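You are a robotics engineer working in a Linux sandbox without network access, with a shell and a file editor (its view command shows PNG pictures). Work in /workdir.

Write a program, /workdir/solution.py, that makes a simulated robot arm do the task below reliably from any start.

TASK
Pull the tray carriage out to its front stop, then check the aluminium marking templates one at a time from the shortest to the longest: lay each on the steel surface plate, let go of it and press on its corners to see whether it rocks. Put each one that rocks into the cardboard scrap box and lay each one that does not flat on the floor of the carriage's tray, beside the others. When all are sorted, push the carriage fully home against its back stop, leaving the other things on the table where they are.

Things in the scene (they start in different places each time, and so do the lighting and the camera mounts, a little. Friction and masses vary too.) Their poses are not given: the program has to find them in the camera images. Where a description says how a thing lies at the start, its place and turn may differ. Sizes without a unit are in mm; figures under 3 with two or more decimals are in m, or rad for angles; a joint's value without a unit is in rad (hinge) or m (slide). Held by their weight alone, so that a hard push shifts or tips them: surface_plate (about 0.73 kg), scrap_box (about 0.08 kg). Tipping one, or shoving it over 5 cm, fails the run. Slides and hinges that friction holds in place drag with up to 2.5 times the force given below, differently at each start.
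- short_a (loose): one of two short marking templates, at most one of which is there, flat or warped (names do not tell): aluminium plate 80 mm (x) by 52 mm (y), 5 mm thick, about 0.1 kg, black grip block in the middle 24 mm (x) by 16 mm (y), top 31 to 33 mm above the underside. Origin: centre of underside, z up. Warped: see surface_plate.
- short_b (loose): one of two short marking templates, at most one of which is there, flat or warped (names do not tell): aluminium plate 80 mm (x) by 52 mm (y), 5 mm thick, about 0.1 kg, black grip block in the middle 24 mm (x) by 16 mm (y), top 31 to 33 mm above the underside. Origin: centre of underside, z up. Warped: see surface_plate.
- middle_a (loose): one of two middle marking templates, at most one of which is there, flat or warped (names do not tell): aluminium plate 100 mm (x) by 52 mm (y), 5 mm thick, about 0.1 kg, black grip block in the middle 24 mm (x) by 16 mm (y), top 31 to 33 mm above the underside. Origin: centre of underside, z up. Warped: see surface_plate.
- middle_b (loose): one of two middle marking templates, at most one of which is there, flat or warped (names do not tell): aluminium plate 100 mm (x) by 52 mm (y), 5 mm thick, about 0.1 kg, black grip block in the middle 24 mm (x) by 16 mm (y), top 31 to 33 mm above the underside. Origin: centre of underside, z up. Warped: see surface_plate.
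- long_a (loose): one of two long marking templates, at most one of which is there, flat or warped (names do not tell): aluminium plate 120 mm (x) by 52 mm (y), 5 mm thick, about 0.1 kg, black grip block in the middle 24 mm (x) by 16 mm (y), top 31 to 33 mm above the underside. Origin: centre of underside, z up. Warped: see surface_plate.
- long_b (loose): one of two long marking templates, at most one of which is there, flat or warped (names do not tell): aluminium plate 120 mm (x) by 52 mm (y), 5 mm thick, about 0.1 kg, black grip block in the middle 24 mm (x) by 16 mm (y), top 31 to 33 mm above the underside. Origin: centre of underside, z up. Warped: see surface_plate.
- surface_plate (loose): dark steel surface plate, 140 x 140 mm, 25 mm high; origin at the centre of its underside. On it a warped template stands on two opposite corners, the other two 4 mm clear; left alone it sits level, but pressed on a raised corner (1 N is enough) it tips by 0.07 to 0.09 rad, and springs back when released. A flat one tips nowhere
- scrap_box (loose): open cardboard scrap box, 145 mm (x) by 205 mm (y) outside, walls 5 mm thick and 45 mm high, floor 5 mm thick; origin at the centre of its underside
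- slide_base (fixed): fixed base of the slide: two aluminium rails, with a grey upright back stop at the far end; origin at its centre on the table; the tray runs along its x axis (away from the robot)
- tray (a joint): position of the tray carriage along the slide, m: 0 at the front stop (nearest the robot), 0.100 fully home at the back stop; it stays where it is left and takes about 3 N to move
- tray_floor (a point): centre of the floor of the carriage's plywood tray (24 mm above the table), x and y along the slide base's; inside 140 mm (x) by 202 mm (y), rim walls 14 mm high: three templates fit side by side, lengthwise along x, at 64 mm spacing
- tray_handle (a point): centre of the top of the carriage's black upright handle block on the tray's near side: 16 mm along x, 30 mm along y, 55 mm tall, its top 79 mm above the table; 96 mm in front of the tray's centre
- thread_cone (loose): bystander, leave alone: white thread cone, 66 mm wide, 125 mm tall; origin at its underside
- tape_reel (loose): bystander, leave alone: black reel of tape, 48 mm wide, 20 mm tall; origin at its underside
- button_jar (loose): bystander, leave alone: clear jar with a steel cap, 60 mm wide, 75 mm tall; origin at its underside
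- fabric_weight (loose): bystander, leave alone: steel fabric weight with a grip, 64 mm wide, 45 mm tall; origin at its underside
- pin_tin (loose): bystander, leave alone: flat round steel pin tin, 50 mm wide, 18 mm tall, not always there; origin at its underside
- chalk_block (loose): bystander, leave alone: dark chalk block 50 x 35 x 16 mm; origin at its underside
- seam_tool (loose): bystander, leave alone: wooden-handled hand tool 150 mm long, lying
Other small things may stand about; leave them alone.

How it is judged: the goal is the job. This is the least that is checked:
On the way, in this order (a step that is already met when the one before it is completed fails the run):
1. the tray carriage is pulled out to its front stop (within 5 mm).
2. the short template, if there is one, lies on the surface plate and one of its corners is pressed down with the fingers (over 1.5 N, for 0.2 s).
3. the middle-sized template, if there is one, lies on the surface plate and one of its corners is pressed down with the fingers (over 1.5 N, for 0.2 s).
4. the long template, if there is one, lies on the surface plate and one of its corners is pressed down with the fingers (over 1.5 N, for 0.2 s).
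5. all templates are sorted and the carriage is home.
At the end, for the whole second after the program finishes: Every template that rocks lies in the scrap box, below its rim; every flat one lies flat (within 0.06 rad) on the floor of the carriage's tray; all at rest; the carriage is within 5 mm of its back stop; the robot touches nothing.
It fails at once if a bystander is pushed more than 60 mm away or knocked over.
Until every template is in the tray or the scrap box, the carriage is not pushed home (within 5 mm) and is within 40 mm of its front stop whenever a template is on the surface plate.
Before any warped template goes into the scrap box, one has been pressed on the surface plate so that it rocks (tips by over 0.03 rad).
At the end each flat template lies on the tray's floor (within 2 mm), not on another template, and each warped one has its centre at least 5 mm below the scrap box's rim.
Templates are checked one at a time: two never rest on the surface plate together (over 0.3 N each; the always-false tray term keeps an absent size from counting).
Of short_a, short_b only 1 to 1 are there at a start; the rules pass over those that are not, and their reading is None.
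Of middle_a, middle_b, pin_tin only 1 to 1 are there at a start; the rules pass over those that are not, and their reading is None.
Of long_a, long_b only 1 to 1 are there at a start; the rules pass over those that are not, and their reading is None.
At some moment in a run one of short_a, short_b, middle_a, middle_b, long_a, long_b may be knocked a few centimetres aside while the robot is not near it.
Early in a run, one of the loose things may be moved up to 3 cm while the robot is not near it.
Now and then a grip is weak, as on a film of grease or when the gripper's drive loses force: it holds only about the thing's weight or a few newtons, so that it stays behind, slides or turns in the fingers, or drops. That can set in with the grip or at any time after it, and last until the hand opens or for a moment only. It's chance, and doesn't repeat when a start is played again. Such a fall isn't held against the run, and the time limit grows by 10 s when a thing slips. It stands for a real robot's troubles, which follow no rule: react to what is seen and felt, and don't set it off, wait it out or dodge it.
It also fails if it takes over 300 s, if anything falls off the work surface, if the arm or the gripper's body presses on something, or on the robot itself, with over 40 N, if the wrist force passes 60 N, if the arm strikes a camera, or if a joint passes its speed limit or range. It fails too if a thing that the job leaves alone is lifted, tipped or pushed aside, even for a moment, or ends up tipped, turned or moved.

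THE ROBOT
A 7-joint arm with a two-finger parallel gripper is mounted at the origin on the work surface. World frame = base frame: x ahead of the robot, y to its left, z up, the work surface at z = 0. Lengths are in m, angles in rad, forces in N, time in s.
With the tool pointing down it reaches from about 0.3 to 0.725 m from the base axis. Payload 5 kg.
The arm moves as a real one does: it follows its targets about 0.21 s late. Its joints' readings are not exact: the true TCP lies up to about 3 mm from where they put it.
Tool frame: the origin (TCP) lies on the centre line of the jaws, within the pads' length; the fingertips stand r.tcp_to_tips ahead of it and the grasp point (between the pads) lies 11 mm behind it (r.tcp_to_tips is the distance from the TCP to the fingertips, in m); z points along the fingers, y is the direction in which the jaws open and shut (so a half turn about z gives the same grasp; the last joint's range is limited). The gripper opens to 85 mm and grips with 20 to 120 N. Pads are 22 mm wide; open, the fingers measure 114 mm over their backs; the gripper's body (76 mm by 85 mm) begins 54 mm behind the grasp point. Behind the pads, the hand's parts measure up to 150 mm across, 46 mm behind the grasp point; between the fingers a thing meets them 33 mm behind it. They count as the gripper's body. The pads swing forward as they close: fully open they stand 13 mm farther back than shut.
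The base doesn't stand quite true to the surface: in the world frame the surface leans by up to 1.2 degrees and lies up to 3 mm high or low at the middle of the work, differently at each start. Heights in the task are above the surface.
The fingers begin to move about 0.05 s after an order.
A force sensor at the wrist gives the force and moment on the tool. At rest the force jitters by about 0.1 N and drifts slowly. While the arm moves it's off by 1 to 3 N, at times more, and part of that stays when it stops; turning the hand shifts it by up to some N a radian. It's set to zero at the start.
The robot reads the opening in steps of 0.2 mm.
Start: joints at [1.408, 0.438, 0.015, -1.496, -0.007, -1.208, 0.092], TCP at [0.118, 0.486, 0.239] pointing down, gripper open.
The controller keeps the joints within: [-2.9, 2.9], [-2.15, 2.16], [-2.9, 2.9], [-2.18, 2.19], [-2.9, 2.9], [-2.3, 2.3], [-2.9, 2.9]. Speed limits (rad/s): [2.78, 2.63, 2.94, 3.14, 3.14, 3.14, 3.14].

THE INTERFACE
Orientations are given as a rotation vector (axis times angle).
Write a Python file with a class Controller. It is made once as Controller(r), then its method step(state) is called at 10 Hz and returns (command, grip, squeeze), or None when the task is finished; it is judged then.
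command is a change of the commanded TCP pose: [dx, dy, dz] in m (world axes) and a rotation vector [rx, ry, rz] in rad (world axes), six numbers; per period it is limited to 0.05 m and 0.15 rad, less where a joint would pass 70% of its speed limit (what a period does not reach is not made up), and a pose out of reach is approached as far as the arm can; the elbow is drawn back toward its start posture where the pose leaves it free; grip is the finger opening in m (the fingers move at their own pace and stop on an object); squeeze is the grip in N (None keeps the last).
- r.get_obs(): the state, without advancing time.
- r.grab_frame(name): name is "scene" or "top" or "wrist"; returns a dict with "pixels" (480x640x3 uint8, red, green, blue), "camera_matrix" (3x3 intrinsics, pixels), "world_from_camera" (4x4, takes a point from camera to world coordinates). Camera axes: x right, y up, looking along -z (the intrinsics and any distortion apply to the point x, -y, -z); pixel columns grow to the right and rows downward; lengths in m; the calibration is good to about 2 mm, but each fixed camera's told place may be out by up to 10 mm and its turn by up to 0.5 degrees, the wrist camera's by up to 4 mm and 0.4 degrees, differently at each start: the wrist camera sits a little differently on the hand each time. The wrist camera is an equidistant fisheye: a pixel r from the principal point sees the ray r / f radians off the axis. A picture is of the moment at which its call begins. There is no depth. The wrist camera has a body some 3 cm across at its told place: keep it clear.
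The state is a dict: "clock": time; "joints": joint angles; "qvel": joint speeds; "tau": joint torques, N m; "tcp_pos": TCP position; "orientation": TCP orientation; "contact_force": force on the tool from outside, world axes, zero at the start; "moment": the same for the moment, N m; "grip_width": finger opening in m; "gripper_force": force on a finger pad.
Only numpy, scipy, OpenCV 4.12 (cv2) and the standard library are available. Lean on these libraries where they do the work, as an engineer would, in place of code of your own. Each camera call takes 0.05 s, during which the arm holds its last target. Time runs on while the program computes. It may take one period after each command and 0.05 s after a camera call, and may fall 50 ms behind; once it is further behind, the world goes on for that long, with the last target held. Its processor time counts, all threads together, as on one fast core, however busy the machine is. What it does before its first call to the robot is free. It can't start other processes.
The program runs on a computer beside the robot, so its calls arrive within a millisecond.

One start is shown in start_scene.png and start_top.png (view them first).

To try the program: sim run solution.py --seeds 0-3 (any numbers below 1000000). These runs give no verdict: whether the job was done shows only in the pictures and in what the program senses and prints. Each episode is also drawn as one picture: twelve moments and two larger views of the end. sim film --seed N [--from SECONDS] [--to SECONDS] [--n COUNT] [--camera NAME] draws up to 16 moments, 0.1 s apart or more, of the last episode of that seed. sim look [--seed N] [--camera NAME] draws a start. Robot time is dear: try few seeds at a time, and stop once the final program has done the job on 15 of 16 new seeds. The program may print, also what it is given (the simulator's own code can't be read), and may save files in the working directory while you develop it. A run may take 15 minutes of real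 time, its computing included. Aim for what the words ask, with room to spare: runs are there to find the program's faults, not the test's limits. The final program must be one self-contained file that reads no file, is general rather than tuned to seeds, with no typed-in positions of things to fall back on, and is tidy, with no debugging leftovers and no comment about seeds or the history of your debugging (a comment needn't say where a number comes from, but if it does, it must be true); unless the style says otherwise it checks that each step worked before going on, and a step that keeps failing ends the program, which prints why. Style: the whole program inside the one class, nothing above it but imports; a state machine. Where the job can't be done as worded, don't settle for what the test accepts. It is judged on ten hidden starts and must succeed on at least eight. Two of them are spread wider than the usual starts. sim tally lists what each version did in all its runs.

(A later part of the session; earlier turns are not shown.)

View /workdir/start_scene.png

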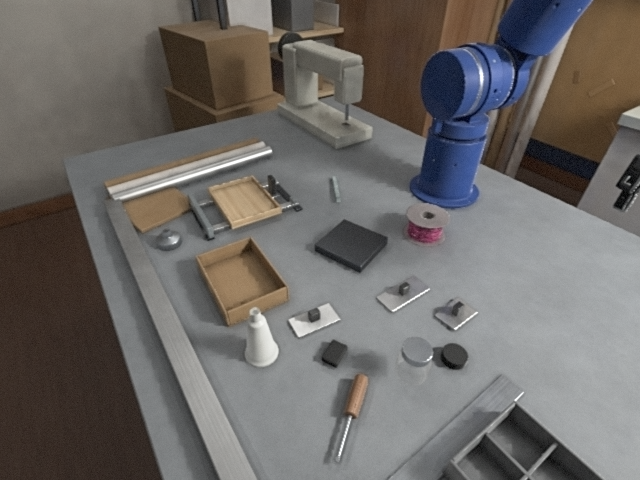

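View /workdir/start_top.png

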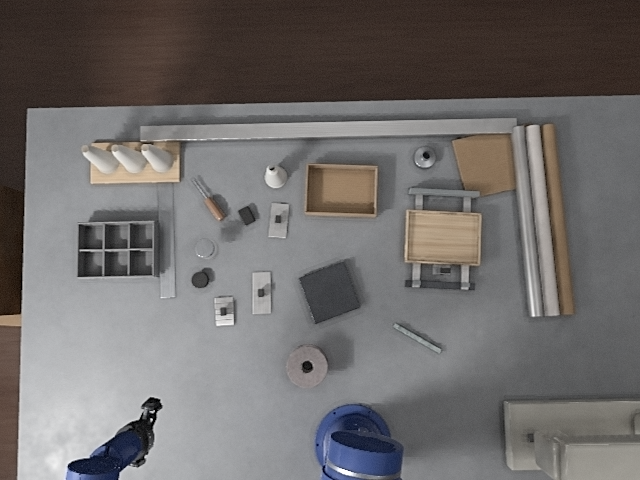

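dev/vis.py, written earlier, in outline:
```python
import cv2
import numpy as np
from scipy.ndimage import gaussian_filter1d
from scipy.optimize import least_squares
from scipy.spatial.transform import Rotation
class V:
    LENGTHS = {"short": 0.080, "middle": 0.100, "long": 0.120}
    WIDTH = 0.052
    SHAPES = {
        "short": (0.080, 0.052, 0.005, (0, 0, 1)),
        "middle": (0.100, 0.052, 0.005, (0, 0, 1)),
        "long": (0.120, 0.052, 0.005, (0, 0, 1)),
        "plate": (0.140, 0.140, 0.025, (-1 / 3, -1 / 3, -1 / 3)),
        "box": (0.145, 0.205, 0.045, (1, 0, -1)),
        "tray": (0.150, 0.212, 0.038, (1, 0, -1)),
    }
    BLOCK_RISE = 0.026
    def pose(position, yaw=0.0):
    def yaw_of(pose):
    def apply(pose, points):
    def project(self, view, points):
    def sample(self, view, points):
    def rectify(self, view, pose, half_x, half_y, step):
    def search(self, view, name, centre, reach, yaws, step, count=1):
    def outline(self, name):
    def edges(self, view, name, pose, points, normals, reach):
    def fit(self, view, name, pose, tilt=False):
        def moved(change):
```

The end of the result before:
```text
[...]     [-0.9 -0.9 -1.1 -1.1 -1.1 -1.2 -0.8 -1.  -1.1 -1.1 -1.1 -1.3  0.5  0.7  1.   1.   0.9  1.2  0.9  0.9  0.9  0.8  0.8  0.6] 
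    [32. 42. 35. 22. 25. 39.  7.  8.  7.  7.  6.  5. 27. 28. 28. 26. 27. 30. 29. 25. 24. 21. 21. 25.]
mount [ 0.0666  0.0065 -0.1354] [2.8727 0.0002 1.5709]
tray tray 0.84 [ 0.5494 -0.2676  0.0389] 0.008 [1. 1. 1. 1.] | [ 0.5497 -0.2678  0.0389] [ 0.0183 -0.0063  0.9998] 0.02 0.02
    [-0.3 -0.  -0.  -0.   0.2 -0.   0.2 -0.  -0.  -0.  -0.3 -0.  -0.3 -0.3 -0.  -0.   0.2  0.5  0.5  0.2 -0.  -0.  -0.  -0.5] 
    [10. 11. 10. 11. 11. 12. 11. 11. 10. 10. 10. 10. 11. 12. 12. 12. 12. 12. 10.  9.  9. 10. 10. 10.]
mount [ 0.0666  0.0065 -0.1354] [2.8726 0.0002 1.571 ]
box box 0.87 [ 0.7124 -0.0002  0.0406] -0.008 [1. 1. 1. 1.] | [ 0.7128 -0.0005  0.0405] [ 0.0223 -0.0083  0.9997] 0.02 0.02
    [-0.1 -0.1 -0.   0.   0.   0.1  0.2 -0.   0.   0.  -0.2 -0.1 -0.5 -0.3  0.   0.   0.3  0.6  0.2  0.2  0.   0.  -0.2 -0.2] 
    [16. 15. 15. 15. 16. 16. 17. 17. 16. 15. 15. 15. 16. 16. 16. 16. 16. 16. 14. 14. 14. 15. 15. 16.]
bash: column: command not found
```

```bash
cd /workdir; cat > dev/t_z.py <<'E'
import sys,pickle; sys.path.insert(0,'dev')
from vis import *
v=V(); log,fr=pickle.load(open('data/ex1.pkl','rb'))
outs=[]
for key,c,yaw,h,st_ in [('plate',[.4788,.0447,.022],.211,.09,.0003),('tray',[.5494,-.2676,.0389],.008,.12,.0004),('long',[.5868,.276,.0057],.094,.075,.00025),('mid',[.3551,.2549,.006],.318,.075,.00025)]:
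    st,F=fr[key]
    view=dict(image=F['pixels'].astype('f4'),pose=F['world_from_camera'],matrix=F['camera_matrix'],fisheye=True)
    im=v.rectify(view,v.pose(c,yaw),h,h,st_)
    outs.append(im[...,::-1])
    if key=='tray':
        np.set_printoptions(linewidth=200)
        g=im[...,0]
        print(np.c_[(np.arange(601)-300)*.4,g[250:350].mean(0),g[:,250:350].mean(1)][np.r_[28:55,105:130,470:495,545:570]].round(1).T)
cv2.imwrite('m1.png',np.vstack([np.hstack(outs[:2]),np.hstack(outs[2:])]))
E
python3 dev/t_z.py; 
```

View /workdir/m1.png

```text
[[-108.8 -108.4 -108.  -107.6 -107.2 -106.8 -106.4 -106.  -105.6 -105.2 -104.8 -104.4 -104.  -103.6 -103.2 -102.8 -102.4 -102.  -101.6 -101.2 -100.8 -100.4 -100.   -99.6  -99.2  -98.8  -98.4  -78.
   -77.6  -77.2  -76.8  -76.4  -76.   -75.6  -75.2  -74.8  -74.4  -74.   -73.6  -73.2  -72.8  -72.4  -72.   -71.6  -71.2  -70.8  -70.4  -70.   -69.6  -69.2  -68.8  -68.4   68.    68.4   68.8   69.2
    69.6   70.    70.4   70.8   71.2   71.6   72.    72.4   72.8   73.2   73.6   74.    74.4   74.8   75.2   75.6   76.    76.4   76.8   77.2   77.6   98.    98.4   98.8   99.2   99.6  100.   100.4
   100.8  101.2  101.6  102.   102.4  102.8  103.2  103.6  104.   104.4  104.8  105.2  105.6  106.   106.4  106.8  107.2  107.6]
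 [  72.    71.    69.9   69.6   69.5   69.8   70.1   70.4   70.7   70.5   70.1   70.4   70.9   72.2   74.1   78.5   84.6   90.    94.7   95.9   93.8   92.5   90.9   90.5   93.1   96.1   99.    64.4
    63.4   62.8   62.2   61.9   66.    72.2   98.1  127.1  166.3  201.2  203.2  202.8  198.9  194.3  188.2  183.9  187.   191.4  200.2  206.8  206.   204.6  202.9  200.2   99.5  101.   103.2  109.
   117.7  145.4  173.9  194.7  212.3  219.3  224.2  221.3  216.9  209.1  202.9  202.8  196.5  165.2  134.6  114.8  100.2   98.7   98.    98.3   98.3   80.1   80.1   80.1   80.1   80.1   80.1   80.1
    80.1   80.1   80.1   80.1   80.1   80.1   80.1   80.1   80.1   80.1   80.1   80.1   80.1   80.1   80.1   80.1   80.1   80.1]
 [  88.7   88.    87.2   86.5   86.8   91.1  105.2  131.   160.7  184.5  197.3  200.1  201.3  202.2  203.8  205.7  207.1  207.7  206.4  201.1  191.   175.4  163.2  160.   160.4  162.7  163.4  200.4
   200.4  200.5  200.5  200.4  200.4  200.3  200.4  200.4  200.2  200.2  200.3  200.3  200.3  200.3  200.3  200.4  200.5  200.6  200.8  200.8  200.8  200.8  201.   201.1  207.9  207.9  207.9  207.9
   208.   208.   207.9  207.8  207.9  208.   207.9  207.9  208.1  208.2  208.1  208.   207.8  207.8  208.   208.   207.9  208.   208.1  208.2  208.2   98.2   98.2   97.2   96.6  100.4  110.2  133.5
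   164.9  189.7  203.3  207.   206.7  207.6  210.1  212.2  212.1  208.5  201.3  189.7  172.4  152.6  136.1  127.3  125.6  126. ]]
[ WARN:0@0.358] global loadsave.cpp:1063 imwrite_ Unsupported depth image for selected encoder is fallbacked to CV_8U.
```

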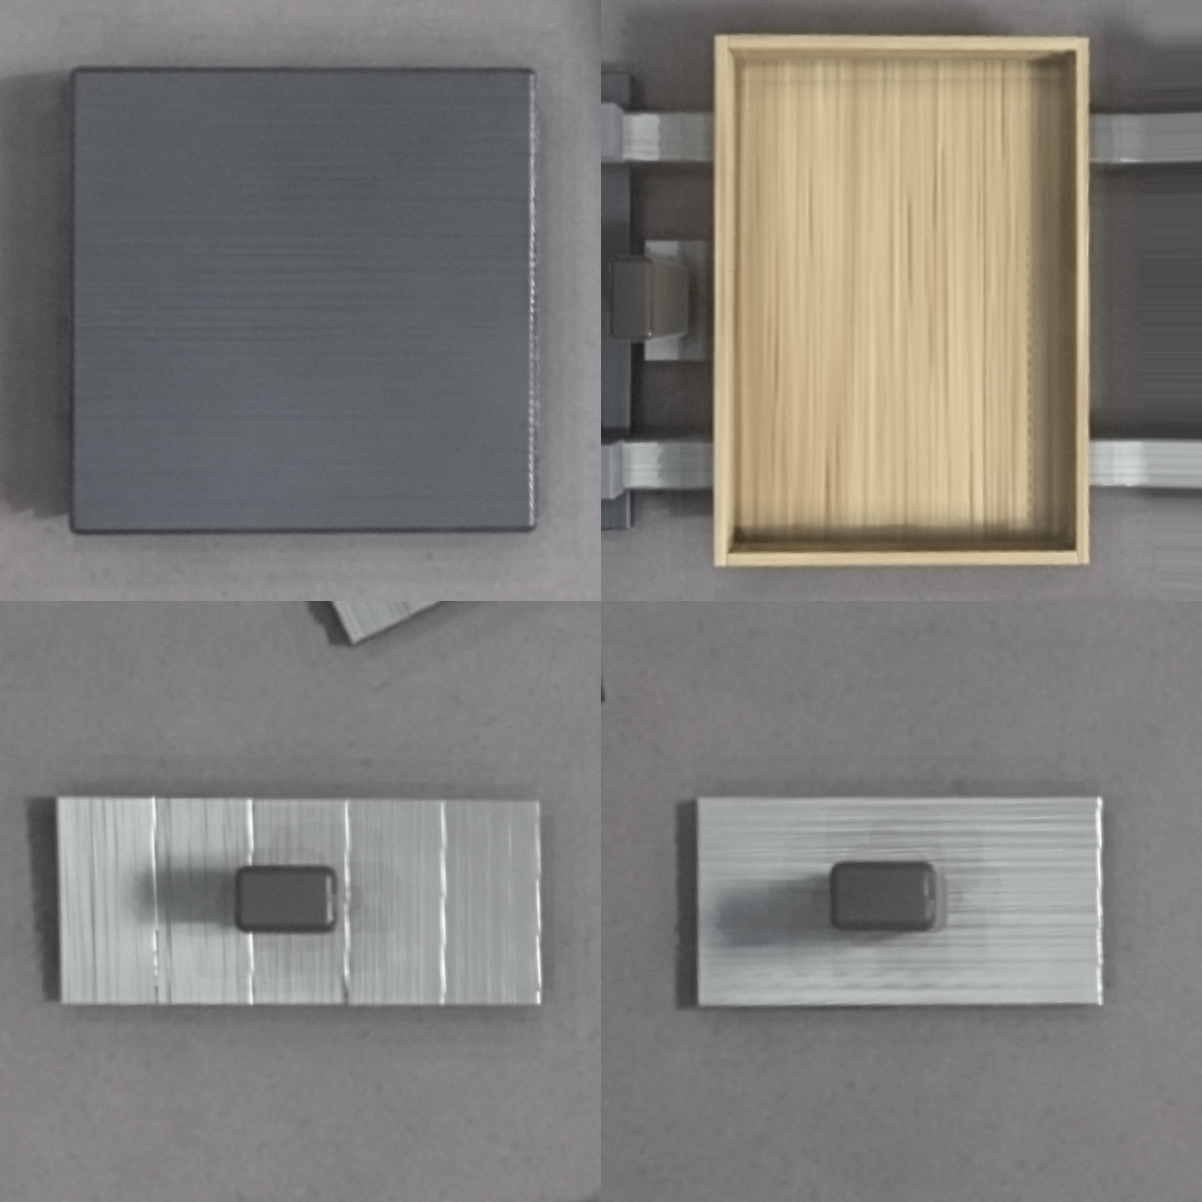

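```bash
cd /workdir; cat > solution.py <<'E'
import cv2
import numpy as np
from scipy.ndimage import gaussian_filter1d
from scipy.optimize import least_squares
from scipy.spatial.transform import Rotation


class Controller:
    """Checks marking templates for rocking and sorts them into the tray or the scrap box.

    A state machine: each state is a generator method that yields one command per period and returns
    the next state. Poses are 4x4 matrices in the world; a thing's pose is the centre of its top outline.
    """

    class Failure(Exception):
        """A step kept failing; the message says why."""

    PERIOD = 0.1
    TEMPLATES = ("short", "middle", "long")
    GREY, BLUE, WARM = (1 / 3, 1 / 3, 1 / 3), (0, 0, 1), (1, 0, -1)
    # Outline along x and y, its height above the table, and RGB weights that make the inside the brighter side.
    SHAPES = {
        "short": (0.080, 0.052, 0.005, (0, 0, 1)),
        "middle": (0.100, 0.052, 0.005, (0, 0, 1)),
        "long": (0.120, 0.052, 0.005, (0, 0, 1)),
        "block": (0.024, 0.016, 0.032, (0, 0, -1)),
        "plate": (0.140, 0.140, 0.025, (-1 / 3, -1 / 3, -1 / 3)),
        "box": (0.145, 0.205, 0.045, (1, 0, -1)),
        "tray": (0.150, 0.212, 0.038, (1, 0, -1)),
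    }
    FLOOR_DEPTH = {"plate": 0.0, "box": 0.040, "tray": 0.014}
    SLOTS = {"box": (-0.063, -0.004, 0.055), "tray": (0.064, 0.0, -0.064)}
    WALL = 0.005
    THICKNESS = 0.005
    BLOCK_RISE = 0.026
    HANDLE_X, HANDLE_DEPTH, HANDLE_RISE = -0.096, 0.016, 0.041
    STROKE = 0.100

    PAD_WIDTH = 0.022
    JAWS_WIDE, JAWS_NARROW = 0.036, 0.025
    SQUEEZE = 50.0
    TIP_GAP = 0.009
    TRAVEL_HEIGHT, CARRY_HEIGHT = 0.150, 0.118
    EASY_REACH = 0.69
    TOUCH_FORCE, PRESS_FORCE, STOP_FORCE = 3.0, 5.0, 13.0
    ROCK_ANGLE = 0.03

    def __init__(self, r):
        cv2.setNumThreads(1)
        self.robot = r
        self.obs = None
        self.target = None
        self.jaws = 0.085
        self.mount_shift = np.zeros(3)
        self.poses = {}
        self.candidates = []
        self.queue = []
        self.rocks = {}
        self.slots = {}
        self.front = None
        self.goal = None
        self.held = None
        self.tries = {}
        self.state = None
        self.activity = None
        self.enter(self.survey)

    # ------------------------------------------------------------------ state machine

    def step(self, state):
        self.obs = state
        if self.target is None:
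            self.target = self.tool()
        if self.held is not None and state["grip_width"] < 0.011:
            self.enter(self.dropped)
        while self.state is not None:
            try:
                return next(self.activity), self.jaws, self.SQUEEZE
            except StopIteration as transition:
                self.enter(transition.value)
            except self.Failure as failure:
                print(f"Giving up in {self.state.__name__}: {failure}")
                self.enter(None)
        return None

    def enter(self, state):
        self.state = state
        self.activity = state() if state else None

    def attempt(self, what, limit):
        self.tries[what] = self.tries.get(what, 0) + 1
        if self.tries[what] > limit:
            raise self.Failure(f"could not {what} in {limit} tries")

    def survey(self):
        """Find everything roughly with the top camera."""
        self.attempt("find the plate, the box and the tray", 3)
        yield from self.wait(0.1)
        view = self.view("top")
        plate, = self.scan_table(view, "plate", np.arange(-0.78, 0.79, 0.06), 1)
        bins = self.scan_table(view, "box", np.arange(-0.8, 0.81, 0.05), 2)
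        if min(score for score, _ in [plate] + bins) < 0.3:
            return self.survey
        box, tray = sorted((pose for _, pose in bins), key=lambda p: self.rectify(view, p, 0.06, 0.003).mean())
        self.poses.update(plate=plate[1], box=box, tray=tray)
        self.candidates = [pose for pose in self.spot_templates(view)
                           if not self.over("tray", pose, 0.08, 0.0) and not self.over("box", pose, 0.0, 0.0)]
        return self.identify

    def identify(self):
        """Look closely at each candidate to learn which templates are there."""
        while self.candidates and not all(name in self.poses for name in self.TEMPLATES):
            found = yield from self.look_at_template(self.candidates.pop(0), self.TEMPLATES)
            if found:
                self.poses[found[0]] = found[1]
        self.queue = [name for name in self.TEMPLATES if name in self.poses]
        if "short" in self.queue and "long" in self.queue:
            print("Templates:", ", ".join(self.queue))
            return self.calibrate
        self.attempt("find both the short and the long template", 2)
        yield from self.clear_top_view()
        return self.survey

    def calibrate(self):
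        """Find how the wrist camera sits on the hand, from one template seen at two turns of the hand."""
        self.attempt("calibrate the wrist camera", 3)
        name = min(self.queue, key=lambda n: np.linalg.norm(self.poses[n][:2, 3] - self.tool()[:2, 3]))
        sightings = []
        for turn in (0.0, -np.pi / 2):
            found = yield from self.look_at_template(self.poses[name], [name], turn)
            if not found:
                return self.calibrate
            self.poses[name] = found[1]
            sightings.append((self.view()["pose"][:3, :3], found[1][:3, 3]))
        (turn_a, place_a), (turn_b, place_b) = sightings
        shift = np.linalg.lstsq(turn_a - turn_b, place_b - place_a, rcond=0.2)[0]
        if np.linalg.norm(shift) > 0.010:
            return self.calibrate
        self.mount_shift = shift
        return self.pull_carriage

    def pull_carriage(self):
        """Hook the shut fingers behind the handle and draw it to the front stop."""
        self.attempt("pull the carriage to its front stop", 4)
        self.jaws = 0.0
        before = yield from self.look_at("tray")
        stopped, travel = yield from self.slide_carriage(before, -1, 0.0)
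        after = yield from self.look_at("tray")
        if not stopped or abs(self.local(before, after)[0] + travel) > 0.008:
            return self.pull_carriage
        self.front = after
        return self.choose_goal

    def choose_goal(self):
        """Decide where the current template goes next, and look at that place while the hand is empty."""
        if not self.queue:
            return self.audit
        name = self.queue[0]
        place = self.place_for(name)
        pose = yield from self.look_at(place)
        if place == "tray" and self.local(self.front, pose)[0] > 0.010:
            return self.pull_carriage
        offset = np.zeros(3)
        if place != "plate":
            taken = sum(self.place_for(other) == place for other in self.slots)
            offset[1] = self.slots.setdefault(name, self.SLOTS[place][taken % 3])
        if place == "box":
            offset[0] = -max(0.0, (self.SHAPES["box"][0] - self.SHAPES[name][0]) / 2 - self.WALL - 0.012)
        offset[2] = self.THICKNESS - self.FLOOR_DEPTH[place]
        self.goal = pose @ self.pose(offset)
        return self.locate

    def locate(self):
        """Look at the current template and go on from where it really lies."""
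        name = self.queue[0]
        self.jaws = self.JAWS_WIDE
        found = yield from self.look_at_template(self.poses[name], [name])
        if not found:
            return self.search_lost
        self.poses[name] = found[1]
        if not self.lies_well(name, 0.006):
            return self.pick
        if name not in self.rocks:
            return self.press_corners
        print(f"The {name} template lies in the {self.place_for(name)}")
        self.queue.pop(0)
        return self.choose_goal

    def search_lost(self):
        """Search the whole table for a template that is not where it was expected."""
        name = self.queue[0]
        self.attempt(f"find the {name} template", 3)
        yield from self.clear_top_view()
        others = [self.poses[other] for other in self.TEMPLATES if other != name and other in self.poses]
        spots = [spot for spot in self.spot_templates(self.view("top"))
                 if all(np.linalg.norm(self.local(other, spot)[:2]) > 0.03 for other in others)]
        for spot in spots[:3]:
            found = yield from self.look_at_template(spot, [name])
            if found:
                self.poses[name] = found[1]
                return self.locate
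        return self.search_lost

    def pick(self):
        """Grip the block and check that the template comes up with the hand."""
        name = self.queue[0]
        self.attempt(f"bring the {name} template to the {self.place_for(name)}", 6)
        template = self.poses[name]
        if self.over("box", template, 0.0, 0.0) or self.over("tray", template, 0.0, 0.0):
            self.jaws = self.JAWS_NARROW
        radius = max(np.linalg.norm(pose[:2, 3]) for pose in (template, self.goal))
        lean = np.clip(4 * (radius - self.EASY_REACH), 0.0, 0.3)
        grasp = template @ self.hand((0, 0, self.TIP_GAP + self.robot.tcp_to_tips), lean)
        yield from self.move(self.at_height(grasp, max(self.CARRY_HEIGHT, grasp[2, 3] + 0.05)), settle=False)
        yield from self.move(self.raised(grasp, 0.028))
        if (yield from self.creep((0, 0, -1), 0.04, 0.028, 8.0)):
            yield from self.rise()
            return self.locate
        yield from self.set_jaws(0.0)
        if abs(self.obs["grip_width"] - self.SHAPES["block"][1]) > 0.003:
            yield from self.let_go()
            return self.locate
        self.held = np.linalg.inv(self.tool()) @ template
        self.held[1, 3] = 0.0
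        yield from self.move(self.raised(self.target, 0.012), 0.08)
        self.view()
        return self.carry

    def carry(self):
        yield from self.move(self.at_height(self.target, self.CARRY_HEIGHT), 0.2, settle=False)
        yield from self.move(self.at_height(self.goal @ np.linalg.inv(self.held), self.CARRY_HEIGHT), 0.25)
        self.view()
        return self.lay

    def lay(self):
        """Lower the template until it is felt to rest, and let go."""
        name = self.queue[0]
        rest = self.goal @ np.linalg.inv(self.held)
        if not (yield from self.creep((0, 0, -1), 0.05, self.target[2, 3] - rest[2, 3] - 0.008, 6.0)):
            yield from self.creep((0, 0, -1), 0.008, 0.016, self.TOUCH_FORCE)
        self.poses[name] = self.level(self.tool() @ self.held)
        yield from self.let_go()
        return self.locate

    def dropped(self):
        name = self.queue[0]
        print(f"The {name} template slipped out of the fingers")
        self.poses[name] = self.level(self.tool() @ self.held)
        self.poses[name][2, 3] = self.THICKNESS
        self.held = None
        yield from self.wait(0.5)
        yield from self.let_go()
        return self.locate

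    def press_corners(self):
        """Press two neighbouring corners, one of each diagonal, and watch whether the template tips."""
        name = self.queue[0]
        self.attempt(f"test the {name} template", 3)
        template = self.poses[name]
        length, width = self.SHAPES[name][:2]
        self.jaws = 0.0
        tips = []
        for side in (1, -1):
            spot = (-length / 2 + 0.001, side * (width / 2 - 0.003), self.robot.tcp_to_tips + 0.010)
            above = template @ self.hand(spot)
            if not tips:
                yield from self.move(self.raised(above, 0.04), settle=False)
            yield from self.move(above, 0.15)
            before = self.view()
            pressed = yield from self.press(0.020)
            during = self.view()
            yield from self.move(above, 0.05)
            after = self.view()
            if not pressed:
                return self.locate
            tips.append(min(self.tipping(name, side, rest, during) for rest in (before, after)))
        self.rocks[name] = max(tips) > self.ROCK_ANGLE
        print(f"The {name} template tips by {tips[0]:.3f} and {tips[1]:.3f} rad:",
              "it rocks" if self.rocks[name] else "it is flat")
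        return self.choose_goal

    def audit(self):
        """Before the carriage goes home, see that the templates sorted earlier still lie as they should."""
        for name in list(self.rocks)[:-1]:
            found = yield from self.look_at_template(self.poses[name], [name])
            if found:
                self.poses[name] = found[1]
            if not found or not self.lies_well(name, np.inf):
                self.queue.append(name)
        return self.choose_goal if self.queue else self.push_carriage

    def push_carriage(self):
        """Push the handle with the shut fingers until the carriage is felt and seen to be home."""
        self.jaws = 0.0
        tray = yield from self.look_at("tray")
        while True:
            self.attempt("push the carriage home", 3)
            remaining = self.STROKE - self.local(self.front, tray)[0]
            stopped, _ = yield from self.slide_carriage(tray, 1, remaining)
            tray = yield from self.look_at("tray")
            if stopped and self.local(self.front, tray)[0] > self.STROKE - 0.004:
                print("All templates are sorted and the carriage is home")
                return None

    # ------------------------------------------------------------------ judging where things lie

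    def place_for(self, name):
        if name not in self.rocks:
            return "plate"
        return "box" if self.rocks[name] else "tray"

    def over(self, place, pose, margin_x, margin_y):
        """Whether a pose's centre is within the widened outline of the plate, box or tray."""
        limits = np.array(self.SHAPES[place][:2]) / 2 + (margin_x, margin_y)
        return bool(np.all(np.abs(self.local(self.poses[place], pose)[:2]) < limits))

    def lies_well(self, name, slot_tolerance):
        """Whether a template lies level on the floor of its place, within its edges and in its slot."""
        place, pose = self.place_for(name), self.poses[name]
        half = np.array([*self.SHAPES[name][:2], 0]) / 2
        corners = self.apply(np.linalg.inv(self.poses[place]) @ pose,
                             half * [(1, 1, 0), (1, -1, 0), (-1, 1, 0), (-1, -1, 0)])
        limits = np.array(self.SHAPES[place][:2]) / 2 - (0.001 if place == "plate" else self.WALL - 0.002)
        _, across, height = corners.mean(axis=0)
        return bool(np.all(np.abs(corners[:, :2]) < limits) and pose[2, 2] > 0.999
                    and abs(height + self.FLOOR_DEPTH[place] - self.THICKNESS) < 0.010
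                    and (place == "plate" or abs(across - self.slots[name]) < slot_tolerance))

    # ------------------------------------------------------------------ motion

    def tool(self):
        pose = self.pose(self.obs["tcp_pos"])
        pose[:3, :3] = Rotation.from_rotvec(self.obs["orientation"]).as_matrix()
        return pose

    def command(self, shift=(0, 0, 0), turn=(0, 0, 0)):
        self.target[:3, 3] += shift
        self.target[:3, :3] = Rotation.from_rotvec(turn).as_matrix() @ self.target[:3, :3]
        return np.r_[shift, turn].astype(float)

    def wait(self, seconds):
        for _ in range(round(seconds / self.PERIOD)):
            yield self.command()

    def settle(self):
        yield from self.wait(0.3)
        for _ in range(10):
            if np.abs(self.obs["qvel"]).max() < 0.015:
                return
            yield self.command()

    def move(self, goal, speed=0.35, settle=True):
        """Move in a straight line with a smooth start and stop; make up what the controller left out."""
        for _ in range(3):
            shift, turn = self.difference(self.target, goal)
            distance = np.linalg.norm(shift)
            duration = max(1.5 * distance / speed, 1.5 * np.linalg.norm(turn) / 1.3, 2 * np.sqrt(distance))
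            phase = np.linspace(0, 1, int(duration / self.PERIOD) + 2)
            for share in np.diff(phase * phase * (3 - 2 * phase)):
                yield self.command(shift * share, turn * share)
            if not settle:
                return
            yield from self.settle()
            shift, turn = self.difference(self.tool(), goal)
            if np.linalg.norm(shift) < 0.003 and np.linalg.norm(turn) < 0.015:
                return
            self.target = self.tool()

    def rise(self):
        if self.target[2, 3] < self.TRAVEL_HEIGHT - 0.005:
            yield from self.move(self.at_height(self.target, self.TRAVEL_HEIGHT), settle=False)

    def travel(self, goal):
        yield from self.rise()
        yield from self.move(goal)

    def clear_top_view(self):
        """Swing the arm round to the left of the work, out of the top camera's way."""
        yield from self.rise()
        bearing = np.arctan2(self.target[1, 3], self.target[0, 3])
        for angle in np.linspace(bearing, 1.35, 3)[1:]:
            station = self.pose((0, 0, 0), angle) @ self.hand((0.5, 0, 0.24))
            yield from self.move(station, settle=angle == 1.35)

    def force_along(self, direction, zero):
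        return float((zero - self.obs["contact_force"]) @ direction)

    def creep(self, direction, speed, distance, limit, zero=None):
        """Advance until the resistance passes the limit (then ease off and return True) or the distance is gone."""
        direction = np.asarray(direction, float)
        zero = self.obs["contact_force"].copy() if zero is None else zero
        count = max(1, int(np.ceil(distance / speed / self.PERIOD)))
        for stride in [distance / count] * count + [0.0] * 3:
            yield self.command(direction * stride)
            if self.force_along(direction, zero) > limit:
                lead = (self.target[:3, 3] - self.obs["tcp_pos"]) @ direction
                yield self.command(-direction * np.clip(lead, 0.0, 0.25 * speed))
                return True
        return False

    def press(self, distance):
        """Press down and hold the pressing force; return whether it was held."""
        down = np.array([0.0, 0.0, -1.0])
        zero = self.obs["contact_force"].copy()
        if not (yield from self.creep(down, 0.007, distance, 2.0)):
            return False
        steady = 0
        for _ in range(30):
            force = self.force_along(down, zero)
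            steady = steady + 1 if force > 0.7 * self.PRESS_FORCE else 0
            if steady > 5:
                return True
            yield self.command(down * np.clip((self.PRESS_FORCE + 1 - force) * 4e-5, -0.0003, 0.0003))
        return False

    def set_jaws(self, opening):
        self.jaws = opening
        yield from self.wait(0.2)
        for _ in range(15):
            previous = self.obs["grip_width"]
            yield self.command()
            if abs(self.obs["grip_width"] - previous) < 0.0003:
                return

    def let_go(self):
        self.held = None
        yield from self.set_jaws(self.JAWS_NARROW)
        yield from self.move(self.raised(self.target, 0.03), 0.12, settle=False)

    def slide_carriage(self, tray, sense, free_run):
        """Drive the handle along the slide (sense +1 is home); return whether a stop was felt, and the travel."""
        gap = 0.007
        x = self.HANDLE_X - sense * ((self.HANDLE_DEPTH + self.PAD_WIDTH) / 2 + gap)
        start = tray @ self.hand((x, 0, self.HANDLE_RISE - 0.018 + self.robot.tcp_to_tips))
        direction = sense * tray[:3, 0]
        yield from self.move(self.raised(start, 0.03))
        if (yield from self.creep((0, 0, -1), 0.04, 0.03, 8.0)):
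            return False, 0.0
        zero = self.obs["contact_force"].copy()
        stopped = False
        if free_run > 0.02:
            stopped = yield from self.creep(direction, 0.03, gap + free_run - 0.010, self.STOP_FORCE, zero)
        if not stopped:
            stopped = yield from self.creep(direction, 0.010, self.STROKE + 2 * gap, self.STOP_FORCE, zero)
        travel = (self.obs["tcp_pos"] - start[:3, 3]) @ direction - gap
        yield from self.move(self.pose(-direction * gap) @ self.target, 0.05)
        self.poses["tray"] = self.pose(direction * travel) @ tray
        return stopped, travel

    # ------------------------------------------------------------------ looking with the wrist camera

    def overhead(self, pose, distance, ahead, turn=0.0):
        """The tool pose that puts the wrist camera over a thing, a little ahead of its centre."""
        camera = self.local(self.tool(), self.view()["pose"]) * (1, -1, -1)
        station = self.level(pose) @ self.pose((ahead, 0, distance), turn) @ self.hand(-camera)
        return self.at_height(station, max(station[2, 3], self.TRAVEL_HEIGHT))

    def look_at(self, name):
        """Measure the plate, the box or the tray."""
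        for distance in (0.29, 0.29, 0.33, 0.27):
            hint = self.poses[name]
            yield from self.travel(self.overhead(hint, distance, 0.025))
            view = self.view()
            yaws = self.yaw_of(hint) + np.arange(-0.4, 0.41, 0.04)
            (score, pose), = self.search(view, name, hint[:3, 3], 0.06, yaws, 0.002, 1)
            pose, support = self.fit(view, name, pose)
            if score > 0.25:
                self.poses[name] = pose
                if support.min() >= 0.5 and np.linalg.norm(self.local(hint, pose)[:2]) < 0.025:
                    return pose
        raise self.Failure(f"the {name} cannot be made out")

    def look_at_template(self, hint, names, turn=0.0):
        """Measure a template of one of the given sizes near the hint; return (name, pose) or None."""
        found = None
        for _ in range(3):
            yield from self.travel(self.overhead(hint, 0.25, 0.0 if turn else 0.008, turn))
            view = self.view()
            found = self.recognise(view, hint, names)
            pose = found[1] if found else max((self.search_template(view, name, hint) for name in names),
                                              key=lambda result: result[0])[1]
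            offset = self.local(hint, pose)
            if np.linalg.norm(offset[:2]) < 0.015 and abs(self.yaw_of(np.linalg.inv(hint) @ pose)) < 0.4:
                break
            hint = pose
        return found

    def search_template(self, view, name, hint):
        bearing = np.arctan2(hint[1, 3], hint[0, 3])
        yaws = bearing + np.arange(-1.57, 1.57, 0.07)
        return self.search(view, name, hint[:3, 3], 0.08, yaws, 0.002, 1)[0]

    def recognise(self, view, hint, names):
        """The longest of the named templates whose whole outline is seen around a grip block."""
        for name in reversed(names):
            score, rough = self.search_template(view, name, hint)
            if score < 0.25:
                continue
            pose, support = self.fit(view, name, rough)
            block, block_support = self.fit(view, "block", self.raised(pose, self.BLOCK_RISE), planar=True)
            off_centre = np.linalg.norm(self.local(pose, block)[:2])
            if support.min() > 0.6 and block_support.mean() > 0.5 and off_centre < 0.004:
                return name, pose
        return None

    def tipping(self, name, side, rest, pressed):
        """How far the template has tipped toward the pressed corner, from the shift of its block's top."""
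        top = self.raised(self.poses[name], self.BLOCK_RISE)
        shift = self.local(*(self.fit(view, "block", top, planar=True)[0] for view in (rest, pressed)))
        length, width = self.SHAPES[name][:2]
        toward = np.array([-width, side * length]) / np.hypot(length, width)
        return shift[:2] @ toward / self.SHAPES["block"][2]

    # ------------------------------------------------------------------ image processing

    def view(self, camera="wrist"):
        frame = self.robot.grab_frame(camera)
        pose = np.array(frame["world_from_camera"])
        if camera == "wrist":
            pose = pose @ self.pose(self.mount_shift)
        return {"image": frame["pixels"].astype(np.float32), "matrix": frame["camera_matrix"],
                "pose": pose, "fisheye": camera == "wrist"}

    def project(self, view, points):
        x, y, z = np.moveaxis(self.apply(np.linalg.inv(view["pose"]), points) * (1, -1, -1), -1, 0)
        radius = np.hypot(x, y) + 1e-12
        scale = np.arctan2(radius, z) / radius if view["fisheye"] else 1 / z
        k = view["matrix"]
        return k[0, 0] * x * scale + k[0, 2], k[1, 1] * y * scale + k[1, 2]

    def sample(self, view, points):
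        """The colours that a picture shows at a 2-D array of world points."""
        u, v = self.project(view, points)
        return cv2.remap(view["image"], u.astype(np.float32), v.astype(np.float32), cv2.INTER_LINEAR,
                         borderMode=cv2.BORDER_REPLICATE)

    def rectify(self, view, pose, half, step):
        """A square of the pose's xy plane as a picture: columns along x, rows along y."""
        count = round(half / step)
        y, x = np.mgrid[-count:count + 1, -count:count + 1] * step
        return self.sample(view, self.apply(pose, np.dstack([x, y, 0 * x])))

    def scan_table(self, view, name, yaws, count):
        """Search the part of the table that lies ahead of the arm."""
        return self.search(view, name, np.array([0.5, 0.0, self.SHAPES[name][2]]), 0.55, yaws, 0.0025, count)

    def spot_templates(self, view):
        """Places on the table that look like a template, the likeliest first."""
        results = [result for name in self.TEMPLATES
                   for result in self.scan_table(view, name, np.arange(-1.57, 1.57, 0.1), 5)]
        spots = []
        for score, pose in sorted(results, key=lambda result: -result[0]):
            if (score > 0.42 and 0.28 < np.linalg.norm(pose[:2, 3]) < 0.8
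                    and all(np.linalg.norm(self.local(spot, pose)[:2]) > 0.045 for spot in spots)):
                spots.append(pose)
        return spots[:6]

    def search(self, view, name, centre, reach, yaws, step, count):
        """The best (score, pose) matches of a level outline within reach of a centre."""
        size_x, size_y, _, weights = self.SHAPES[name]
        half = reach + np.hypot(size_x, size_y) / 2 + 0.01
        colour = self.rectify(view, self.pose(centre), half, step)
        plane = colour @ np.float32(weights)
        shape, middle = plane.shape, (len(plane) // 2,) * 2
        half_x, half_y = round(size_x / 2 / step), round(size_y / 2 / step)
        best, best_yaw = np.zeros_like(plane), np.zeros_like(plane)
        for yaw in yaws:
            turn = cv2.getRotationMatrix2D(middle, np.degrees(yaw), 1)
            image = cv2.warpAffine(plane, turn, shape, borderMode=cv2.BORDER_REPLICATE)
            dx, dy = cv2.Sobel(image, -1, 1, 0, scale=1 / 8), cv2.Sobel(image, -1, 0, 1, scale=1 / 8)
            norm = cv2.magnitude(dx, dy) + 3
            dx, dy = cv2.blur(dx / norm, (1, 2 * half_y - 1)), cv2.blur(dy / norm, (2 * half_x - 1, 1))
            sides = [np.roll(dx, half_x, 1), -np.roll(dx, -half_x, 1), np.roll(dy, half_y, 0), -np.roll(dy, -half_y, 0)]
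            # A shadow or a highlight can reverse an edge's contrast; such an edge counts half.
            sides = [np.maximum(side, -0.5 * side) for side in sides]
            score = 0.75 * sum(sides) / 4 + 0.25 * np.minimum.reduce(sides)
            score = cv2.warpAffine(score, turn, shape, flags=cv2.INTER_LINEAR | cv2.WARP_INVERSE_MAP)
            best_yaw[score > best] = yaw
            best = np.maximum(best, score)

        def mean(image, size):
            return cv2.blur(image, (round(size / step) | 1,) * 2)

        if name in self.TEMPLATES:
            block_level = self.rectify(view, self.pose(centre + (0, 0, self.BLOCK_RISE)), half, step)[..., 2]
            best *= np.clip((1 - mean(block_level, 0.014) / (mean(plane, 0.048) + 1)) / 0.25, 0, 1)
        elif name == "plate" and not view["fisheye"]:
            value = colour.max(axis=2)
            best *= np.clip((1 - mean(value, 0.11) / np.percentile(value, 70)) / 0.3, 0, 1)
        best *= cv2.circle(np.zeros(shape, np.uint8), middle, round(reach / step), 1, -1)
        results = []
        for _ in range(count):
            _, score, _, (column, row) = cv2.minMaxLoc(best)
            offset = np.array([column - middle[0], row - middle[1], 0]) * step
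            results.append((score, self.pose(centre + offset, best_yaw[row, column])))
            cv2.circle(best, (column, row), round(0.8 * min(size_x, size_y) / step), 0, -1)
        return results

    def outline(self, name):
        """Six points on each side of a shape's outline, and their outward normals."""
        size = np.array([*self.SHAPES[name][:2], 0])
        normals = np.repeat([(1.0, 0, 0), (-1.0, 0, 0), (0, 1.0, 0), (0, -1.0, 0)], 6, axis=0)
        along = np.tile(np.linspace(-1, 1, 6), 4)[:, None] * np.cross(normals, (0, 0, 1))
        return normals * size / 2 + along * (0.45 * size - 0.004), normals

    def edges(self, view, name, pose, points, normals, reach):
        """The strongest edge within reach of each outline point: its world position and its strength."""
        step = 0.0002
        offsets = np.arange(-reach - 0.002, reach + 0.002, step)
        lines = points[:, None] + offsets[:, None] * normals[:, None]
        tangents = np.cross(normals, (0, 0, 1))[:, None]
        profiles = np.mean([self.sample(view, self.apply(pose, lines + along * tangents))
                            for along in np.linspace(-0.003, 0.003, 9)], axis=0) @ np.float32(self.SHAPES[name][3])
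        fall = -gaussian_filter1d(profiles, 0.0006 / step, axis=1, order=1) * (0.001 / step)
        fall = np.maximum(fall, -0.4 * fall) * (np.abs(offsets) <= reach)
        return self.apply(pose, points + offsets[fall.argmax(axis=1), None] * normals), fall.max(axis=1)

    def fit(self, view, name, pose, planar=False):
        """Refine a pose on the picture's edges; also return the share of each side that is seen there."""
        points, normals = self.outline(name)
        eye = view["pose"][:3, 3]

        def moved(change):
            """The change is in mm and in hundredths of a radian."""
            x, y, yaw, z = np.pad(change, (0, 4 - len(change)))
            return pose @ self.pose(np.array([x, y, z]) / 1000, yaw / 100)

        def misfit(change):
            inverse = np.linalg.inv(moved(change))
            start, ends = self.apply(inverse, eye), self.apply(inverse, seen)
            hits = start + (ends - start) * (start[2] / (start[2] - ends[:, 2:]))
            return np.sum((hits - points) * normals, axis=1) * 1000

        for reach in (0.007, 0.004, 0.0025):
            seen, strength = self.edges(view, name, pose, points, normals, reach)
            weight = np.clip(strength / 4, 0, 1)
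            change = least_squares(lambda c: np.r_[misfit(c) * weight, 0.01 * c], np.zeros(2 if planar else 4),
                                   loss="soft_l1", f_scale=reach * 200, max_nfev=15).x
            good = (np.abs(misfit(change)) < (1.8 if name == "plate" else 1.1)) & (strength > 2)
            pose = moved(change)
        return pose, good.reshape(4, -1).mean(axis=1)

    # ------------------------------------------------------------------ geometry

    @staticmethod
    def pose(position, yaw=0.0):
        cos, sin = np.cos(yaw), np.sin(yaw)
        x, y, z = position
        return np.array([[cos, -sin, 0, x], [sin, cos, 0, y], [0, 0, 1, z], [0, 0, 0, 1]], float)

    def hand(self, position, lean=0.0):
        """A tool pose pointing down with its jaws along y, the fingers leaning toward +x."""
        pose = self.pose(position)
        pose[:3, :3] = Rotation.from_euler("xy", (np.pi, -lean)).as_matrix()
        return pose

    def level(self, pose):
        return self.pose(pose[:3, 3], self.yaw_of(pose))

    def raised(self, pose, height):
        return self.pose((0, 0, height)) @ pose

    def at_height(self, pose, height):
        return self.raised(pose, height - pose[2, 3])

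    def local(self, frame, pose):
        """The position of a pose in another's frame."""
        return self.apply(np.linalg.inv(frame), pose[:3, 3])

    @staticmethod
    def yaw_of(pose):
        return np.arctan2(pose[1, 0], pose[0, 0])

    @staticmethod
    def apply(pose, points):
        return np.asarray(points) @ pose[:3, :3].T + pose[:3, 3]

    @staticmethod
    def difference(start, end):
        return end[:3, 3] - start[:3, 3], Rotation.from_matrix(end[:3, :3] @ start[:3, :3].T).as_rotvec()
E
sed -i '/GREY, BLUE, WARM/d' solution.py
cat > dev/wrap.py <<'E'

import pickle as _pk, time as _tm
_Base = Controller
class Controller(_Base):
    def __init__(s, r):
        s._log=[]; s._views=[]; s._ev=[]; s._key=None
        np.set_printoptions(precision=4,suppress=True,linewidth=170)
        super().__init__(r)
    def _p(s,*a):
        s._ev.append('%6.1f '%(s.obs['clock'] if s.obs else 0)+' '.join(str(x) for x in a))
    def enter(s,st):
        s._p('==',st.__name__ if st else None); super().enter(st)
    def view(s,camera='wrist'):
        v=super().view(camera)
        if s._key is None: s._key='%.2f'%_tm.time()
        v['id']=len(s._views)
        s._views.append(dict(v,image=v['image'].astype('u1'),t=s.obs['clock'],state=s.state.__name__,tool=s.tool(),poses=dict(s.poses),held=s.held,name=s.queue[0] if s.queue else None))
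        return v
    def fit(s,view,name,pose,*a,**k):
        r=super().fit(view,name,pose,*a,**k)
        s._p('   fit v%d'%view['id'],name,r[0][:3,3],'%.3f'%s.yaw_of(r[0]),'tilt %.2f'%np.arccos(min(1,r[0][2,2])),r[1].round(2)); return r
    def step(s,st):
        try: out=super().step(st)
        except Exception:
            import traceback; print(traceback.format_exc()); out=None
        s._log.append((st,s.target.copy(),s.state.__name__ if s.state else None))
        if out is None or st['clock']>297:
            fn='/workdir/data/run_%s.pkl'%s._key
            _pk.dump((s._log,s._views,s._ev),open(fn,'wb'))
            print(fn,'t=%.1f'%st['clock'],'mount',s.mount_shift,{k:v for k,v in s.tries.items() if v>1})
            return None
        return out
E
cat > dev/go.sh <<'E'
cd /workdir; cat solution.py dev/wrap.py > dev/dev.py; sim run dev/dev.py --seeds $1
E
cat > dev/ev.py <<'E'
import pickle,sys,glob
f=sys.argv[1] if len(sys.argv)>1 else sorted(glob.glob('/workdir/data/run_*'))[-1]
print('\n'.join(pickle.load(open(f,'rb'))[2]))
E
time bash dev/go.sh 1; python3 dev/ev.py
```

```text
seed 1: stopped at 42.38 s: the force at the wrist passed 60 N (42.38 s, 0.97 s of it while the program computed)
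  peaks (forces smoothed over 0.04 s; joint_speed as a share of its limit): {'wrist_N': 60.78, 'joint_speed': 0.45}
  printed:
    Templates: short, middle, long
seed 1 drawn, picture: /workdir/pics/film_4_1.png
1 run

real	0m32.465s
user	0m0.023s
sys	0m0.004s
Traceback (most recent call last):
  File "/workdir/dev/ev.py", line 2, in <module>
    f=sys.argv[1] if len(sys.argv)>1 else sorted(glob.glob('/workdir/data/run_*'))[-1]
                                          ~~~~~~~~~~~~~~~~~~~~~~~~~~~~~~~~~~~~~~~~^^^^
IndexError: list index out of range
```

View /workdir/pics/film_4_1.png

```bash
cd /workdir; sim film --seed 1 --from 36 --to 42.3 --n 12 --camera wrist
```

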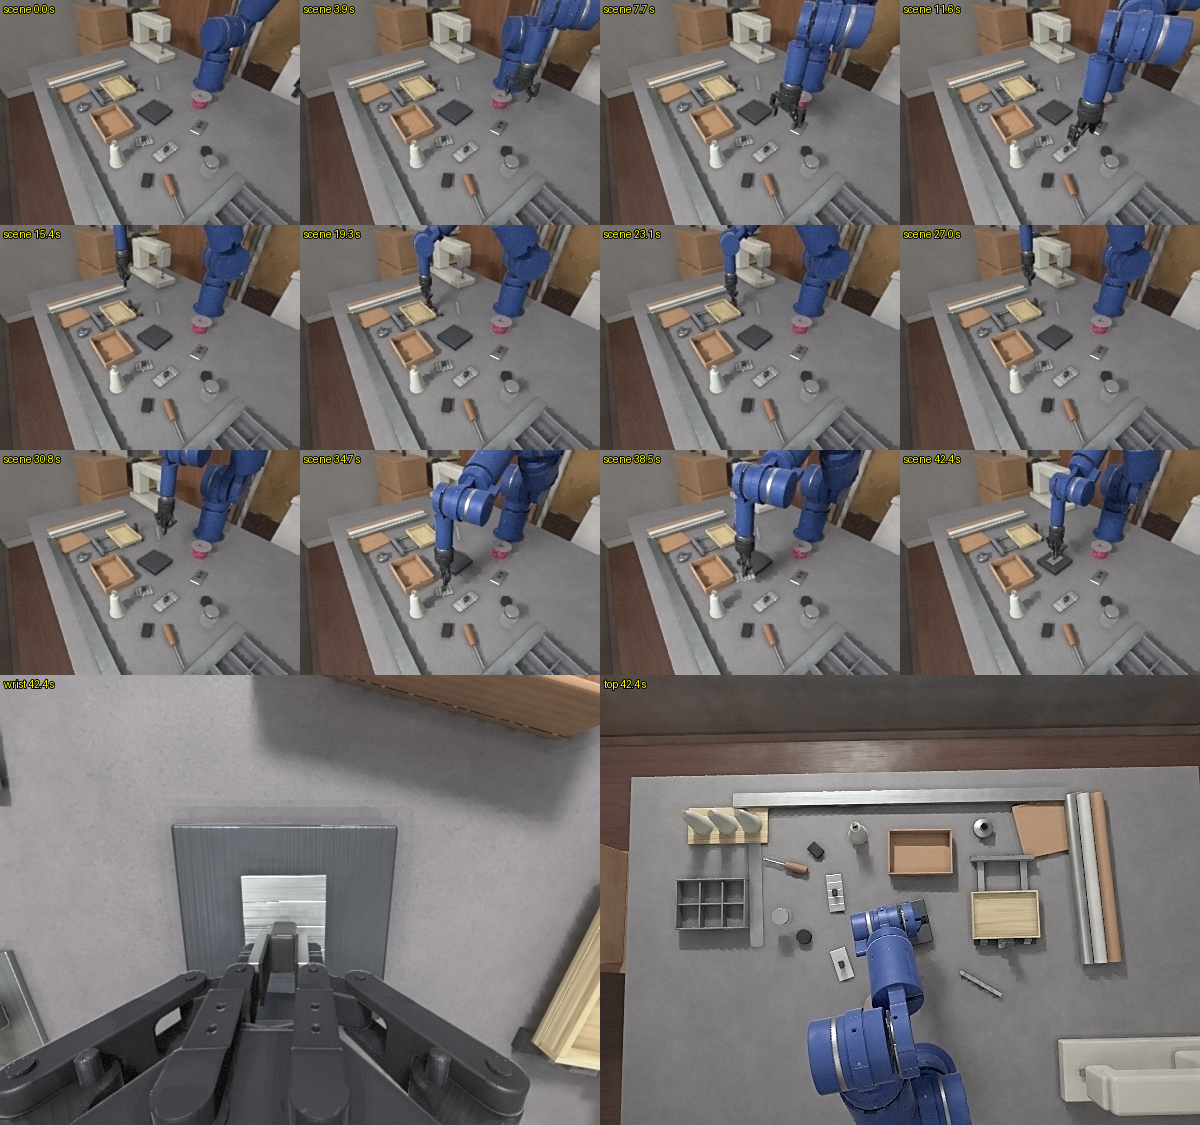

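```text
picture: /workdir/pics/part_0_1.png
```

View /workdir/pics/part_0_1.png

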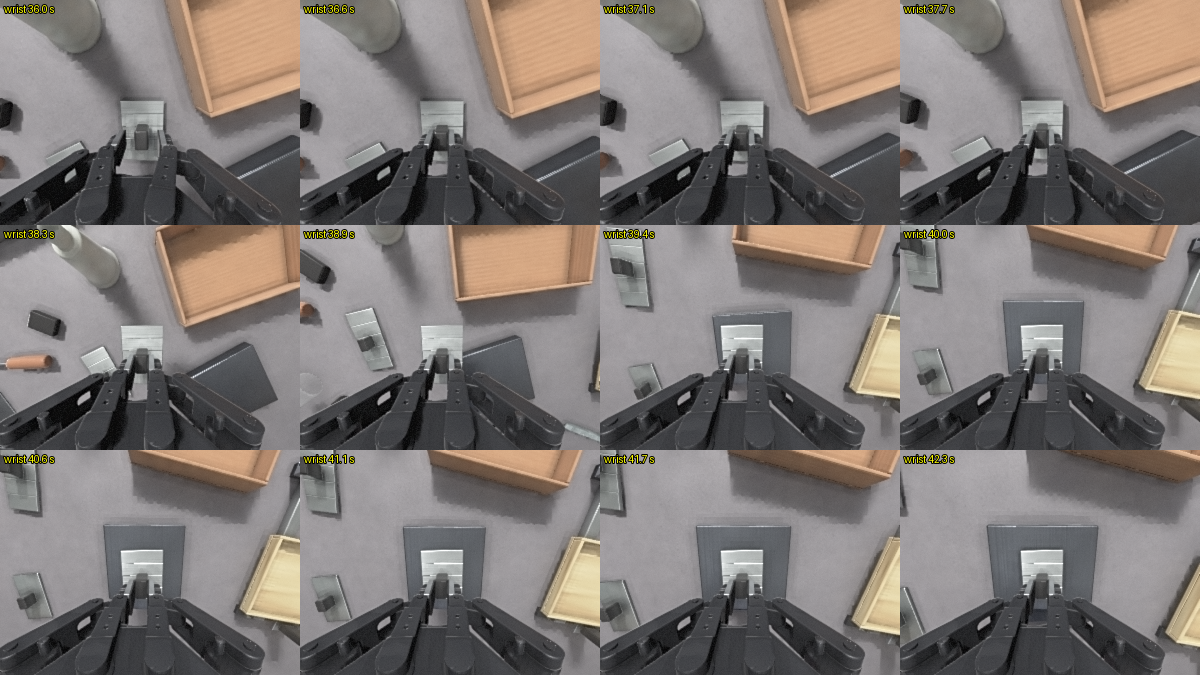

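```bash
cd /workdir; python3 - <<'E'
s=open('dev/wrap.py').read()
s=s.replace("        if out is None or st['clock']>297:","""        if np.linalg.norm(st['contact_force'])>45: print('dev stop: force',st['contact_force']); out=None
        if out is None or st['clock']>297:""")
s=s.replace("    def _p(s,*a):\n","    def _p(s,*a):\n        if s._key: open('/workdir/data/ev_%s.txt'%s._key,'a').write('%6.1f '%s.obs['clock']+' '.join(str(x) for x in a)+'\\n')\n")
open('dev/wrap.py','w').write(s)
s=open('solution.py').read()
s=s.replace("rest[2, 3] - 0.008, 6.0","rest[2, 3] - 0.016, 6.0").replace("0.008, 0.016, self.TOUCH_FORCE","0.007, 0.026, self.TOUCH_FORCE")
open('solution.py','w').write(s)
E
time bash dev/go.sh 1; python3 dev/ev.py
```

```text
seed 1: stopped at 195.70 s: the program stopped with an error, or used up its computing time (195.7 s, 1.7 s of it while the program computed)
  peaks (forces smoothed over 0.04 s; joint_speed as a share of its limit): {'wrist_N': 33.62, 'joint_speed': 0.45}
  printed:
    Traceback (most recent call last):
      File "/workdir/dev/dev.py", line 710, in step
        _pk.dump((s._log,s._views,s._ev),open(fn,'wb'))
        ~~~~~~~~^^^^^^^^^^^^^^^^^^^^^^^^^^^^^^^^^^^^^^^
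    OSError: [Errno 27] File too large
    Templates: short, middle, long
    The short template tips by -0.047 and 0.108 rad: it rocks
    The short template lies in the box
    The middle template tips by -0.010 and -0.005 rad: it is flat
    The middle template lies in the tray
    The long template tips by -0.059 and 0.073 rad: it rocks
    The long template lies in the box
    All templates are sorted and the carriage is home
seed 1 drawn, picture: /workdir/pics/film_5_1.png
1 run

real	2m31.146s
user	0m0.024s
sys	0m0.006s
Traceback (most recent call last):
  File "/workdir/dev/ev.py", line 3, in <module>
    print('\n'.join(pickle.load(open(f,'rb'))[2]))
                    ~~~~~~~~~~~^^^^^^^^^^^^^^
_pickle.UnpicklingError: pickle data was truncated
```

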